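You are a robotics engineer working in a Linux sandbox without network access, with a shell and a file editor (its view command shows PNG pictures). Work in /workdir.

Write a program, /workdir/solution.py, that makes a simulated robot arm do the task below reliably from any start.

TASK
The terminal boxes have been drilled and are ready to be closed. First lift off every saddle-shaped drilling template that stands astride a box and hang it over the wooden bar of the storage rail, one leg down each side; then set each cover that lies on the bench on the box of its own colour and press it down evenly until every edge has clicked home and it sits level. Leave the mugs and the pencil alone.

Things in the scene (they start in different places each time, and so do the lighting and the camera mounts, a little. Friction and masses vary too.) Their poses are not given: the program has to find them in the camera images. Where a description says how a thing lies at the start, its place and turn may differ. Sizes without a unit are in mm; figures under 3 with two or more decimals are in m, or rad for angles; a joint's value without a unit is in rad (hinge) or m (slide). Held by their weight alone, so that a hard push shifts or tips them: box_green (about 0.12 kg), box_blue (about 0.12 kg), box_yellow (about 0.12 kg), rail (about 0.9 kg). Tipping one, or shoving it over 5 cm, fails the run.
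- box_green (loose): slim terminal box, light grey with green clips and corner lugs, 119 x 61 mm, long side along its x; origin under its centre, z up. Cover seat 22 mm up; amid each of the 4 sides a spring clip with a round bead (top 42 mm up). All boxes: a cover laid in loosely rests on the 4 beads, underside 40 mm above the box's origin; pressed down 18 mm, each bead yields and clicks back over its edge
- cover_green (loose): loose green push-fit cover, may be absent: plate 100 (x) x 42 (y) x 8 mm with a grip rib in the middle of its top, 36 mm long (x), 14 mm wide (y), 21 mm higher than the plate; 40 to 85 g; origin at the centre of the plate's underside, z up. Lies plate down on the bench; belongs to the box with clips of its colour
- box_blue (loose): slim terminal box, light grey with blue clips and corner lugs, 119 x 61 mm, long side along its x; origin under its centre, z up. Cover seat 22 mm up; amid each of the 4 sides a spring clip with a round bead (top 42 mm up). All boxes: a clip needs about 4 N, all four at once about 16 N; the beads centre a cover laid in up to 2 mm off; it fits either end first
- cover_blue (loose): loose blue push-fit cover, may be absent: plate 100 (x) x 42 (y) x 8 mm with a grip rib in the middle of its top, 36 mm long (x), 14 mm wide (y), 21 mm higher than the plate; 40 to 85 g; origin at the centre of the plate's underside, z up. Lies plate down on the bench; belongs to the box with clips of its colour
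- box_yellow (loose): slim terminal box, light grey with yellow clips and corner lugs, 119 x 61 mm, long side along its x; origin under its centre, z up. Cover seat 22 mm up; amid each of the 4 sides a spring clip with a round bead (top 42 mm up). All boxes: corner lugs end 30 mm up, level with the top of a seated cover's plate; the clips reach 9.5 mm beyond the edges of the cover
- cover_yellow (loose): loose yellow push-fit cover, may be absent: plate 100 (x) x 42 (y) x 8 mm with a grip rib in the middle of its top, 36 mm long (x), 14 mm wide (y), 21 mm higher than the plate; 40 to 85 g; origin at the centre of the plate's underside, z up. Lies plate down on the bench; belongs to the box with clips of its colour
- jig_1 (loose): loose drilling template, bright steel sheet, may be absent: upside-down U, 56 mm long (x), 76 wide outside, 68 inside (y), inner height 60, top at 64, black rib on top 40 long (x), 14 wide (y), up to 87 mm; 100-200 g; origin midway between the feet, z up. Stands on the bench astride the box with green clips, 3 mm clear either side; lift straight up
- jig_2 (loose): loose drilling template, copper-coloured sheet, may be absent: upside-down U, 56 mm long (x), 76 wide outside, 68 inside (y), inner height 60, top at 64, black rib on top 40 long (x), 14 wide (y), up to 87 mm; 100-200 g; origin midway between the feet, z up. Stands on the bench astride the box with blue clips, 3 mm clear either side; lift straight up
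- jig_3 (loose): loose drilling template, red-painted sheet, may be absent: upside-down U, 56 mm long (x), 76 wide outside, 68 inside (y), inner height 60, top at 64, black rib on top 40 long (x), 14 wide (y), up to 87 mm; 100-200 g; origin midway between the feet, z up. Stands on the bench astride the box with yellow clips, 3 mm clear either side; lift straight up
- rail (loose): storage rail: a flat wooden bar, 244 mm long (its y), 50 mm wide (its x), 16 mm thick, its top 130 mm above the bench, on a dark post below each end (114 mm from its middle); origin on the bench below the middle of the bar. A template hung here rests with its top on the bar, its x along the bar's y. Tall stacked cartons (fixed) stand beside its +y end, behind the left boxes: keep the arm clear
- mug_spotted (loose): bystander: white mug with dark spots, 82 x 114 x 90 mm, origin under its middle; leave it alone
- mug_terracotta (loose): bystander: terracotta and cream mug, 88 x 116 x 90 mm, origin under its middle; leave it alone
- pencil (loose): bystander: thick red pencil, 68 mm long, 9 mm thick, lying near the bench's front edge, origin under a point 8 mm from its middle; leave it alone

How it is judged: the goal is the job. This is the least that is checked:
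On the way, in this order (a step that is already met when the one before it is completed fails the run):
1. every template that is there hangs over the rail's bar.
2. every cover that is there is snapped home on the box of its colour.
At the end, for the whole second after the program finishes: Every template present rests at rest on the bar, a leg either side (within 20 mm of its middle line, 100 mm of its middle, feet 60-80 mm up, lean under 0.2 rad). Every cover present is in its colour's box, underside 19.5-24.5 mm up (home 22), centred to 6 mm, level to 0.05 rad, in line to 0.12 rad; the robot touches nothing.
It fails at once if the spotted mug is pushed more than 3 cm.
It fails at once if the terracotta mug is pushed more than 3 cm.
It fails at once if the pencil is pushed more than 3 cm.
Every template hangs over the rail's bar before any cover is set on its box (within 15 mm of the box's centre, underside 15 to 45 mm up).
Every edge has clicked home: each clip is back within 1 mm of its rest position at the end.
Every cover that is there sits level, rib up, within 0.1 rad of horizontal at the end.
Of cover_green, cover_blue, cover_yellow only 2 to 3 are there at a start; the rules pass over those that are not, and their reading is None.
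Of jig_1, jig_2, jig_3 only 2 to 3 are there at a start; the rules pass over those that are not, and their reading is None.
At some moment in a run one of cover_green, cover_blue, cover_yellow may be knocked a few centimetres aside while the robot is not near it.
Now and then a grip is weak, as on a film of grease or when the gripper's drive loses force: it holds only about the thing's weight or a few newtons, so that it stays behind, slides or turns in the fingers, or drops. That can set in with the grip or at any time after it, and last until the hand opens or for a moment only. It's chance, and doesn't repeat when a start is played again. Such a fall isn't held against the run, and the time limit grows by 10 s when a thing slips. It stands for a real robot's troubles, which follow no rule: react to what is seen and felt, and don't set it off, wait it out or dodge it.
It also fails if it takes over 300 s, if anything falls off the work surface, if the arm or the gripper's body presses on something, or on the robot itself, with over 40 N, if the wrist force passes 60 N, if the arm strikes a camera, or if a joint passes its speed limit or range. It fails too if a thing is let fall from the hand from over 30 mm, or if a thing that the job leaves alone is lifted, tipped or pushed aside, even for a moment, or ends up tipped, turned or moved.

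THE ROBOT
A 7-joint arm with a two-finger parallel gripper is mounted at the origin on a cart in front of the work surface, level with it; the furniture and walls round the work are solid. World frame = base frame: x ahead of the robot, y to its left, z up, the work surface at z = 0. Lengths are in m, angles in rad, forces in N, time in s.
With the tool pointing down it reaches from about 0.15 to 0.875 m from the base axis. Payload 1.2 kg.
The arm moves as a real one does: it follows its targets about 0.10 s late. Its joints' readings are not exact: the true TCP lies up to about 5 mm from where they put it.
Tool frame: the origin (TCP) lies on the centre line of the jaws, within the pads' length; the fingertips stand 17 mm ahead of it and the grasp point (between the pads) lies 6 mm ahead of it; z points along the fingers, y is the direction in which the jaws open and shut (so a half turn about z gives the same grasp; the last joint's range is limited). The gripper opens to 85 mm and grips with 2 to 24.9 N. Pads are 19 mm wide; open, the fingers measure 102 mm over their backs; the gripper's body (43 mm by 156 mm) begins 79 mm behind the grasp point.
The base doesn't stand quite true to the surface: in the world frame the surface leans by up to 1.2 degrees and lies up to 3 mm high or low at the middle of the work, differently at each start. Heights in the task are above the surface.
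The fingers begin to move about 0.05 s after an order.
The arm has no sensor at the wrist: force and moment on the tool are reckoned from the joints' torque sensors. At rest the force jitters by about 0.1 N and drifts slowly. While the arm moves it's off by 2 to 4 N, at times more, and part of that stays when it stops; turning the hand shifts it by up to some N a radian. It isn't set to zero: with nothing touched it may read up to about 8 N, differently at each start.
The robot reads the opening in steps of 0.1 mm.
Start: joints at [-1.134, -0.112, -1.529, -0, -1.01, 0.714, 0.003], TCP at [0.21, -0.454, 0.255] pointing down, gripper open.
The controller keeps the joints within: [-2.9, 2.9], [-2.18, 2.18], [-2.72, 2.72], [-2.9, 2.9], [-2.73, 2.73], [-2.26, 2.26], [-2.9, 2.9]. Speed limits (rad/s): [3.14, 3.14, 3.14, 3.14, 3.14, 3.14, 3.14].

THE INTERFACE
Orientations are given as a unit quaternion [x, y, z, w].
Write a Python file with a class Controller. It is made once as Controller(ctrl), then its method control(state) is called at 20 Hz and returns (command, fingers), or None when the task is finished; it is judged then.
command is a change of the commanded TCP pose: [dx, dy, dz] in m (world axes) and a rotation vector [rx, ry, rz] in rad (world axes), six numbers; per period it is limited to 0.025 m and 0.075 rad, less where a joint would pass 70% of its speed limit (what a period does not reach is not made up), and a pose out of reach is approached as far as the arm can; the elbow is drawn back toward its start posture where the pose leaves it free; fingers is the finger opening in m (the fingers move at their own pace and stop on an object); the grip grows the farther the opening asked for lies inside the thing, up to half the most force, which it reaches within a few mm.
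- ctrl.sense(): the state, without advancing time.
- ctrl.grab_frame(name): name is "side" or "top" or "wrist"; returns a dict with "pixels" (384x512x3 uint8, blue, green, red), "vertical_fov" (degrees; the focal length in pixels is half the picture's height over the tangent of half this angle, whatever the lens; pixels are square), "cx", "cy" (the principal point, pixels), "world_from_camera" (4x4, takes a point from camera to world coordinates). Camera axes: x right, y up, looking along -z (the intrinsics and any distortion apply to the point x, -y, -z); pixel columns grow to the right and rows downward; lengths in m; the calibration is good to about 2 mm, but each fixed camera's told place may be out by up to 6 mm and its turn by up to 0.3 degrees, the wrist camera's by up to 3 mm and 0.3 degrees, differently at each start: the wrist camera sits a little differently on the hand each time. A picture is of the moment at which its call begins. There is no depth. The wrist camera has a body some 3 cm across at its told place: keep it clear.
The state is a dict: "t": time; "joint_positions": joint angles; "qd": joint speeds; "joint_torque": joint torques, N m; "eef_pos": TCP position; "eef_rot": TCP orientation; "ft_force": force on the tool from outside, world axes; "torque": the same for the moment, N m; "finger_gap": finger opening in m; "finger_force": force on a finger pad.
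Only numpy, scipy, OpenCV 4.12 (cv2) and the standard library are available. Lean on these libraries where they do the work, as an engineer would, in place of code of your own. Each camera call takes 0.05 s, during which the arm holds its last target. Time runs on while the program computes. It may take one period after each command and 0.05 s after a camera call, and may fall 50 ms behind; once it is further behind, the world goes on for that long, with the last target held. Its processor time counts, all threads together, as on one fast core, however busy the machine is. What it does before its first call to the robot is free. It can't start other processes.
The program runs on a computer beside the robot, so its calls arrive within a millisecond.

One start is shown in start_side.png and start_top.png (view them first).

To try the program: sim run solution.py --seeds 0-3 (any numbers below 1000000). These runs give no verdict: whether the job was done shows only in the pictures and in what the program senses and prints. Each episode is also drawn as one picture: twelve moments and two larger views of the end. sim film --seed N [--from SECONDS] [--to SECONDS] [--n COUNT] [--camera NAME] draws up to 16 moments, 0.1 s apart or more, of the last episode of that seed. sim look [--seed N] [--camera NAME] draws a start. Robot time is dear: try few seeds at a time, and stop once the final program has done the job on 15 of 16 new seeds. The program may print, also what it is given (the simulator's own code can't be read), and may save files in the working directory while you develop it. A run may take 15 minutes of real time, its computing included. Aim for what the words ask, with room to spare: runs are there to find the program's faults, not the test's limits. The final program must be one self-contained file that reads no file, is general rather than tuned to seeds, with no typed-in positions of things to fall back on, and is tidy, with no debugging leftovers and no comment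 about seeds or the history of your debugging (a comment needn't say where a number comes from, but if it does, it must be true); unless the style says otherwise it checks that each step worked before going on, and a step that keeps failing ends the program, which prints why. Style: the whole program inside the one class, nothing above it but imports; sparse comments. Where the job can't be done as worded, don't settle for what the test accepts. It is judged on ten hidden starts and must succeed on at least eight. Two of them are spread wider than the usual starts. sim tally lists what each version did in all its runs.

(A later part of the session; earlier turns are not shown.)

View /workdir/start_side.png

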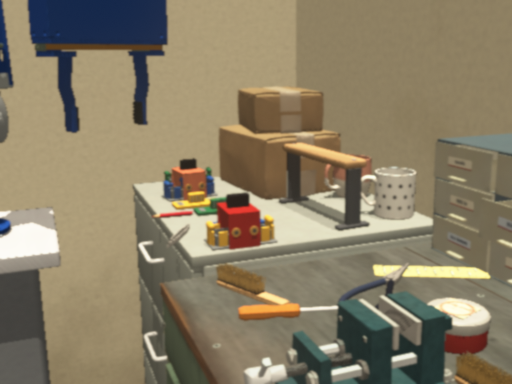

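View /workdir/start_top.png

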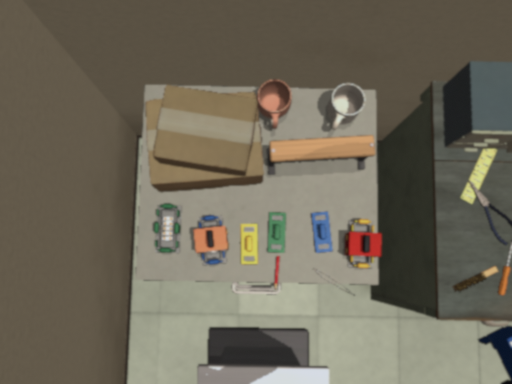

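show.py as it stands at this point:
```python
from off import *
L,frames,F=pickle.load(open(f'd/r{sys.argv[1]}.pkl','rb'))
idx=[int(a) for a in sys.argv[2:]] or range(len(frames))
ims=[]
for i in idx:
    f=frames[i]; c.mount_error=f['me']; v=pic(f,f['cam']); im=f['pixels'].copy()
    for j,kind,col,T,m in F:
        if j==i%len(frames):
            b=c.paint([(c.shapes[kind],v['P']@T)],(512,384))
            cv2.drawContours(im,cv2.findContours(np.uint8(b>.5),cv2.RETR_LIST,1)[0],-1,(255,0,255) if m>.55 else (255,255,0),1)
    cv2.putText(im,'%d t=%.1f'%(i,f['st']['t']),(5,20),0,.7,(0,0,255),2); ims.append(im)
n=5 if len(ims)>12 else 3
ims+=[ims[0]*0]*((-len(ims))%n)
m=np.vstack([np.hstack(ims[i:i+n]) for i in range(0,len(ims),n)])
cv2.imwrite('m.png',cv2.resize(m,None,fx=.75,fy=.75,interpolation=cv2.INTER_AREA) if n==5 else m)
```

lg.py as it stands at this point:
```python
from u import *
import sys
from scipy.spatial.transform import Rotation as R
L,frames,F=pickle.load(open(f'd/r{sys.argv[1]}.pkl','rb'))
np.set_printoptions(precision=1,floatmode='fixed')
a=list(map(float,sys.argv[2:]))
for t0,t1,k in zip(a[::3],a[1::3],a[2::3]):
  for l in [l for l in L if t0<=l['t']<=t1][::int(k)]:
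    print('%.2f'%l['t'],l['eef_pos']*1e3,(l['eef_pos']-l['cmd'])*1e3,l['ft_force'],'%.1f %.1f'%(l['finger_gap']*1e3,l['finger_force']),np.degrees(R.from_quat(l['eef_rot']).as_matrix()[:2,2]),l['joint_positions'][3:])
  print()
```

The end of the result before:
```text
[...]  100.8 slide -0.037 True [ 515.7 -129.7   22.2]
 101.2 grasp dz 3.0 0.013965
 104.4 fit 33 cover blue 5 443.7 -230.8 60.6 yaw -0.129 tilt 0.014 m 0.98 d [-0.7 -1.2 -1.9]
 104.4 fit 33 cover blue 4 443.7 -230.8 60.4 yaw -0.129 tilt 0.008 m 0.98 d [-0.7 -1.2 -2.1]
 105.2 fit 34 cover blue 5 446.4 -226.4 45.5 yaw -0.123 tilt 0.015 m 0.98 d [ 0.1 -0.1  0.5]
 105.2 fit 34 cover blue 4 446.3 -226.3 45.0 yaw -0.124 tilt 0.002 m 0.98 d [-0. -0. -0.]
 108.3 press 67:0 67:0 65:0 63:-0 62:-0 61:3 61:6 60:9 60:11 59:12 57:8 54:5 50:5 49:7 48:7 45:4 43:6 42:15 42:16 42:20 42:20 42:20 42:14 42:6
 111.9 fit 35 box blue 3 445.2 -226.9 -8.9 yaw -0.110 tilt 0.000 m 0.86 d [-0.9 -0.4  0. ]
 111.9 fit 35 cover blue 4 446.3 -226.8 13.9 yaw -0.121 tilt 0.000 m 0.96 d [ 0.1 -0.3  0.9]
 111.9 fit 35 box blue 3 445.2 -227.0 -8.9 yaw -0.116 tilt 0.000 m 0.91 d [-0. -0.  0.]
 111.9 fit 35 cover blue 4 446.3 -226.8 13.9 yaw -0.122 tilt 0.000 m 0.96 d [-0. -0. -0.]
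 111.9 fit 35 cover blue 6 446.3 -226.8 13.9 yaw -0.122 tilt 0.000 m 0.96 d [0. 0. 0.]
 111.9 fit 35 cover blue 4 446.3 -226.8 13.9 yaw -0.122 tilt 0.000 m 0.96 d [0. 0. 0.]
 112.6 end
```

```bash
cd /workdir; grep -v "fit.* cover \|fit.* box.* 3 " d/r2_*.txt d/r3_*.txt -h | cut -c1-260; python3 show.py 3_822; python3 lg.py 1_1028 12.2 14.5 3 66 72.5 4
```

View /workdir/m.png

View /workdir/pics/film_6_3.png

```text
   0.1 mount [-1.13 -2.5   3.06]
   3.6 fit 2 rail wood 4 678.4 -139.9 -8.2 yaw -1.567 tilt 0.000 m 0.98 d [ 6.4 -3.9 -8.2]
   6.1 fit 3 rib black 3 430.6 -240.8 0.0 yaw 0.035 tilt 0.000 m 0.29 d [1.6 0.2 0. ]
   8.8 fit 4 rib black 3 450.6 167.7 0.0 yaw -0.120 tilt 0.000 m 0.88 d [-0.4  0.7  0. ]
  11.6 slide -0.061 True [450.2 169.1  82.9]
  12.0 grasp dz -0.1 0.013965
  20.4 slide -0.06 False [680.2 -69.8 171. ]
  21.4 slide -0.045 True [680.3 -69.6 150. ]
  24.9 fit 10 rib black 3 681.4 -70.0 61.8 yaw -1.570 tilt 0.000 m 0.89 d [-1.1 -0.1 -0. ]
  28.6 fit 11 rib black 3 482.2 270.7 0.0 yaw -0.066 tilt 0.000 m 0.86 d [-0.8 -0.3  0. ]
  29.5 fit 12 rib black 3 482.3 270.7 0.0 yaw -0.072 tilt 0.000 m 0.86 d [0.1 0.  0. ]
  32.3 slide -0.061 True [481.4 271.6  82.2]
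  32.7 grasp dz -0.8 0.013965
  41.5 slide -0.06 False [ 679.4 -140.   171.1]
  42.5 slide -0.045 True [ 679.5 -140.1  150.1]
  45.9 fit 18 rib black 3 679.7 -140.5 61.8 yaw -1.556 tilt 0.000 m 0.89 d [-0.7 -0.6  0. ]
  45.9 fit 18 rib black 3 681.4 -70.1 61.8 yaw -1.566 tilt 0.000 m 0.88 d [ 0.9 -0.2 -0. ]
  49.8 fit 19 box yellow 4 446.3 -230.6 -1.5 yaw -0.059 tilt 0.000 m 0.92 d [ 0.3 -0.6 -1.5]
  52.5 fit 20 box green 4 451.7 166.0 -1.9 yaw -0.106 tilt 0.000 m 0.90 d [-0.3 -0.  -1.9]
  53.7 fit 21 box blue 4 479.2 271.3 -3.0 yaw -0.054 tilt 0.000 m 0.90 d [-0.8 -0.7 -3. ]
  62.4 slide -0.037 True [428.4 -62.3  27.6]
  62.7 grasp dz 2.1 0.013965
  72.1 press 72:0 71:0 69:1 68:1 67:3 66:7 66:10 66:12 65:12 63:8 59:3 57:3 55:3 50:0 49:5 48:10 48:13 48:17 48:19 48:18 48:15 48:7
  81.8 slide -0.037 True [458.3  61.4  26.8]
  82.2 grasp dz 3.0 0.013965
  90.9 press 75:0 74:-0 72:0 70:0 68:0 67:6 67:9 67:11 66:13 65:12 62:4 58:3 56:4 54:-0 50:0 49:9 49:11 49:14 49:17 49:17 49:17 49:10 49:4
  99.7 slide -0.037 True [508.4 -24.7  26.1]
 100.1 grasp dz 2.1 0.013965
 109.3 press 75:0 75:1 74:1 72:2 69:1 68:2 68:9 67:9 67:12 66:14 64:11 61:8 58:5 56:10 55:10 53:11 51:9 49:23 49:18 49:18 49:15 49:12 49:8 50:5
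 112.6 end
   0.1 mount [-0.13 -0.55  3.74]
   3.5 fit 2 rail wood 4 656.1 -140.9 -12.9 yaw -1.619 tilt 0.000 m 0.98 d [  2.1   7.1 -12.9]
   6.4 fit 3 rib black 3 482.8 -196.7 0.0 yaw 0.023 tilt 0.000 m 0.59 d [-2.2  0.3  0. ]
  11.8 slide -0.061 True [ 481.3 -196.7   75.4]
  12.1 grasp dz -7.6 0.013965
  20.6 slide -0.06 False [658.7 -66.4 169.9]
  21.6 slide -0.045 True [658.7 -66.5 150.3]
  25.0 fit 9 rib black 3 664.1 -68.1 60.0 yaw -1.652 tilt 0.000 m 0.86 d [0.  0.8 0. ]
  28.9 fit 10 rib black 3 465.6 140.8 0.0 yaw 0.028 tilt 0.000 m 0.66 d [-1.4 -0.2  0. ]
  30.1 fit 11 rib black 3 465.7 141.1 0.0 yaw 0.017 tilt 0.000 m 0.69 d [0.  0.3 0. ]
  33.0 slide -0.061 True [465.7 141.   77. ]
  33.4 grasp dz -6.0 0.013965
  42.0 slide -0.06 False [ 656.2 -140.9  169.7]
  43.0 slide -0.045 True [ 656.3 -141.   150. ]
  46.1 fit 17 rib black 3 664.1 -67.9 60.0 yaw -1.651 tilt 0.000 m 0.86 d [-0.   0.9  0. ]
  46.1 fit 17 rib black 3 656.5 -142.0 60.0 yaw -1.613 tilt 0.000 m 0.75 d [0.4 0.9 0. ]
  50.2 fit 18 rib black 3 442.6 247.8 0.0 yaw -0.087 tilt 0.000 m 0.61 d [-0.4  0.8  0. ]
  51.3 fit 19 rib black 3 442.4 248.1 0.0 yaw -0.094 tilt 0.000 m 0.64 d [-0.1  0.3  0. ]
  54.2 slide -0.061 True [441.9 248.8  77.2]
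  54.5 grasp dz -5.8 0.013965
  63.4 slide -0.06 False [ 653.7 -209.4  170.1]
  64.5 slide -0.045 True [ 654.3 -209.5  149.3]
  68.0 fit 25 rib black 3 664.1 -68.0 60.0 yaw -1.647 tilt 0.000 m 0.86 d [0.  0.9 0. ]
  68.0 fit 25 rib black 3 654.8 -212.6 60.0 yaw -1.629 tilt 0.000 m 0.79 d [0.7 0.3 0. ]
  68.0 fit 25 rib black 3 656.5 -142.1 60.0 yaw -1.624 tilt 0.000 m 0.77 d [0.4 0.7 0. ]
  72.7 fit 26 box yellow 4 483.2 -196.2 -9.9 yaw 0.045 tilt 0.000 m 0.91 d [ 1.2 -0.2 -9.9]
  75.4 fit 27 box blue 4 465.6 144.9 -8.9 yaw -0.065 tilt 0.000 m 0.85 d [-0.4  0.9 -8.9]
  76.8 fit 28 box green 4 441.9 248.4 -8.5 yaw -0.087 tilt 0.000 m 0.91 d [-0.1  0.4 -8.5]
  85.5 slide -0.037 True [487.5 -74.1  20.2]
  85.9 grasp dz 3.3 0.013965
  94.9 press 69:0 68:-0 66:-1 64:-1 63:-1 61:1 61:5 60:6 59:4 56:1 53:0 51:4 51:14 51:18 51:19 51:22 51:23 51:27 51:27 51:26 50:30 50:31 50:30 51:26 50:25 51:20 51:17 51:12 51:7 51:6 51:5 51:7 51:5
 102.3 press 82:0 81:0 79:-0 77:-1 76:3 76:7 76:11 76:14 76:17 75:11 69:-0 64:2 64:9 64:17 64:19 64:17 64:13 64:9 64:5
 114.3 slide -0.037 True [438.4  93.2  20.1]
 114.7 grasp dz 2.6 0.013965
 124.5 press 68:0 66:-0 64:0 62:0 60:3 60:6 60:8 59:12 59:14 57:11 54:8 51:5 49:7 48:8 46:9 44:6 42:7 41:17 41:17 41:17 41:15 41:11 41:8 41:4
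 128.6 end
12.21 [ 440.2 -226.4   77.0] [-4.2 -3.6 -0.6] [ 0.9  0.6 -1.9] 14.0 13.3 [14.5 -1.4] [ 0.1 -0.8  0.3 -0.5]
12.36 [ 440.2 -225.3   77.5] [-4.2 -2.4 -1.4] [ 1.8  1.0 -2.9] 14.0 13.2 [14.3 -1.5] [ 0.1 -0.8  0.3 -0.5]
12.51 [ 442.8 -222.9   80.3] [-1.2  1.7 -0.7] [ 1.4  1.1 -3.7] 14.0 13.2 [14.6 -1.3] [ 0.1 -0.8  0.3 -0.5]
12.66 [ 441.3 -226.8   83.8] [-0.9 -0.5 -1.2] [ 0.6  0.2 -3.3] 14.0 13.2 [14.6 -1.6] [ 0.1 -0.8  0.3 -0.5]
12.81 [ 439.3 -229.2   89.0] [-2.8 -4.2 -1.9] [-0.8  0.3 -3.3] 14.0 13.2 [14.6 -1.6] [ 0.1 -0.8  0.3 -0.5]
12.96 [ 440.1 -228.1   95.6] [-2.5 -5.0 -1.3] [-0.4  0.2 -3.1] 14.0 13.2 [14.7 -1.7] [ 0.1 -0.9  0.3 -0.5]
13.11 [ 441.4 -224.4  101.7] [-1.0 -1.9 -1.2] [-0.1  0.0 -3.4] 14.0 13.2 [14.8 -1.5] [ 0.1 -0.9  0.3 -0.5]
13.26 [ 441.3 -224.4  107.7] [-0.1  0.0 -1.2] [-1.4  0.7 -3.0] 14.0 13.2 [14.8 -1.5] [ 0.1 -0.9  0.3 -0.5]
13.41 [ 439.1 -228.1  113.4] [-2.2 -3.2 -1.5] [-1.0 -0.7 -3.4] 14.0 13.2 [14.6 -1.7] [ 0.1 -0.9  0.3 -0.5]
13.56 [ 439.0 -228.8  119.3] [-3.2 -5.5 -0.4] [-1.7  0.6 -3.3] 14.0 13.2 [14.7 -1.7] [ 0.1 -0.9  0.3 -0.5]
13.71 [ 440.4 -226.5  123.2] [-2.5 -4.6  1.0] [-0.2  0.6 -4.1] 14.0 13.2 [14.7 -1.6] [ 0.1 -0.9  0.3 -0.5]
13.86 [ 442.4 -222.0  125.3] [-0.5 -0.2 -0.6] [ 1.1  0.0 -4.4] 14.0 13.2 [14.8 -1.3] [ 0.1 -0.9  0.4 -0.5]
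14.01 [ 440.5 -224.4  132.0] [-2.4 -2.5 -5.9] [-0.2  1.0 -5.9] 14.0 13.2 [14.6 -1.6] [ 0.1 -0.9  0.4 -0.5]
14.16 [ 441.4 -225.3  144.1] [-1.5 -3.5 -0.6] [ 1.6  1.1 -3.7] 14.0 13.2 [14.8 -1.7] [ 0.1 -0.9  0.4 -0.5]
14.36 [ 441.7 -223.5  147.4] [-2.2 -3.7  2.7] [ 0.7  1.8 -4.3] 14.0 13.2 [14.7 -1.6] [ 0.1 -0.9  0.4 -0.5]

66.03 [459.9 252.1  75.7] [-0.6 -2.2  3.7] [-0.3  2.6 -4.1] 14.0 13.5 [14.8  1.0] [-0.1 -0.8  0.3  0.6]
66.23 [459.5 251.7  74.9] [-1.1 -2.6  2.8] [-0.2  2.8 -3.8] 14.0 13.5 [14.8  1.0] [-0.1 -0.8  0.3  0.6]
66.43 [459.4 251.7  74.6] [-1.0 -2.5  2.7] [-0.2  2.5 -3.6] 14.0 13.5 [14.8  1.0] [-0.1 -0.8  0.3  0.6]
66.63 [458.6 251.7  74.1] [-1.5 -2.5  2.4] [ 0.0  2.7 -3.7] 14.0 13.5 [14.7  0.9] [-0.1 -0.8  0.3  0.6]
66.83 [458.4 251.6  74.0] [-1.7 -2.6  2.3] [-0.1  2.8 -3.8] 14.0 13.5 [14.7  0.9] [-0.1 -0.8  0.3  0.6]
67.03 [458.4 251.6  73.9] [-2.2 -2.6  1.9] [-0.3  2.9 -3.8] 14.0 13.5 [14.7  0.9] [-0.1 -0.8  0.3  0.6]
67.23 [458.4 251.6  73.9] [-2.2 -2.6  1.8] [-0.2  2.9 -4.0] 14.0 13.5 [14.7  0.9] [-0.1 -0.8  0.3  0.6]
67.43 [458.3 251.6  73.8] [-2.4 -2.6  1.6] [-0.1  2.9 -4.0] 14.0 13.5 [14.7  0.9] [-0.1 -0.8  0.3  0.6]
67.63 [458.4 251.4  73.8] [-2.7 -2.8  1.2] [-0.1  2.7 -4.0] 14.0 13.5 [14.7  0.9] [-0.1 -0.8  0.3  0.6]
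67.83 [458.5 251.1  73.7] [-2.6 -3.1  1.1] [-0.3  3.0 -3.7] 14.0 13.5 [14.7  0.9] [-0.1 -0.8  0.3  0.6]
68.03 [459.0 251.2  74.2] [-2.6 -3.4  1.0] [-0.2  3.3 -4.2] 14.0 13.5 [14.7  0.9] [-0.1 -0.8  0.3  0.6]
68.23 [459.8 251.8  75.3] [-1.8 -2.9  2.1] [-0.5  2.5 -3.7] 14.0 13.5 [14.8  1.0] [-0.1 -0.8  0.3  0.6]
68.43 [459.9 251.9  75.5] [-1.3 -2.7  2.7] [-0.1  2.5 -3.9] 14.0 13.5 [14.8  1.0] [-0.1 -0.8  0.3  0.6]
68.63 [459.7 251.8  75.3] [-0.8 -2.6  4.0] [-0.1  2.6 -3.7] 14.0 13.5 [14.8  1.0] [-0.1 -0.8  0.3  0.6]
68.83 [460.4 252.4  74.2] [-0.0 -1.9  6.1] [-0.1  2.2 -2.8] 14.0 13.5 [14.9  1.0] [-0.1 -0.8  0.3  0.6]
69.03 [459.2 251.8  70.0] [-0.8 -1.9  5.1] [ 0.8  1.1 -3.2] 14.0 13.5 [14.8  1.0] [-0.1 -0.8  0.3  0.6]
69.23 [459.7 252.0  67.3] [-1.2 -1.9  5.6] [-0.9  0.3  2.5] 14.0 13.5 [14.9  1.0] [-0.1 -0.8  0.3  0.6]
69.43 [461.6 252.9  66.8] [ 1.4 -0.4  8.3] [-3.5 -0.5  8.3] 14.0 13.5 [15.1  1.2] [-0.2 -0.8  0.3  0.6]
69.63 [462.5 253.5  64.8] [4.5 1.5 9.5] [-2.7  0.3  7.9] 14.0 13.5 [15.4  1.4] [-0.2 -0.8  0.3  0.6]
69.83 [457.9 250.7  56.6] [ 1.0 -0.5  4.5] [-0.3  1.2  1.2] 14.0 13.5 [15.1  1.2] [-0.2 -0.8  0.3  0.6]
70.03 [453.3 247.2  50.5] [-6.4 -6.1  1.7] [-1.1  0.5 -3.2] 14.0 12.8 [14.3  0.6] [-0.2 -0.8  0.3  0.6]
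70.23 [458.9 251.0  49.5] [-3.8 -5.1  3.8] [-4.0 -0.9  7.1] 14.0 12.9 [14.7  0.9] [-0.2 -0.8  0.3  0.6]
70.43 [462.3 253.1  49.3] [ 0.3 -2.8  6.8] [-4.2 -0.4 11.3] 14.0 13.6 [14.9  1.0] [-0.2 -0.8  0.3  0.6]
70.63 [463.2 253.6  49.2] [ 3.2 -1.2  9.1] [-3.9 -1.2 14.4] 14.0 14.2 [15.2  1.2] [-0.2 -0.8  0.3  0.6]
70.83 [463.2 253.6  49.2] [ 4.8 -0.4  7.5] [-2.8 -0.6 11.8] 14.0 14.1 [15.3  1.2] [-0.2 -0.8  0.3  0.6]
71.03 [461.3 252.3  49.3] [6.1 0.0 4.4] [1.0 0.4 3.3] 14.0 14.3 [15.5  1.4] [-0.2 -0.8  0.3  0.6]
71.23 [455.8 249.8  49.3] [-0.1 -3.2  1.2] [0.9 2.1 0.9] 14.0 13.7 [15.0  1.1] [-0.2 -0.8  0.3  0.6]
71.43 [454.8 248.9  49.2] [-1.1 -4.0  1.1] [0.2 3.5 2.4] 18.7 3.3 [14.8  1.0] [-0.2 -0.8  0.3  0.6]
71.63 [453.9 249.4  49.2] [-2.0 -3.6  0.9] [0.5 3.0 3.0] 18.9 3.2 [14.7  0.9] [-0.2 -0.8  0.3  0.6]
71.83 [452.2 248.8  49.5] [-4.4 -4.4 -1.2] [0.2 2.2 0.3] 19.0 1.2 [14.4  0.7] [-0.2 -0.8  0.3  0.6]
72.03 [451.7 250.8  52.4] [-7.6 -3.1 -0.9] [-0.8  1.8 -0.6] 19.0 0.2 [14.3  0.7] [-0.2 -0.8  0.3  0.6]
72.23 [456.7 251.6  57.8] [-2.8  0.0 -1.4] [0.0 2.7 1.9] 19.0 0.0 [14.6  1.0] [-0.1 -0.8  0.3  0.6]
72.43 [455.6 248.4  65.2] [-1.5 -2.4 -3.7] [0.1 3.8 0.3] 19.0 0.1 [14.6  0.9] [-0.1 -0.8  0.3  0.6]
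```

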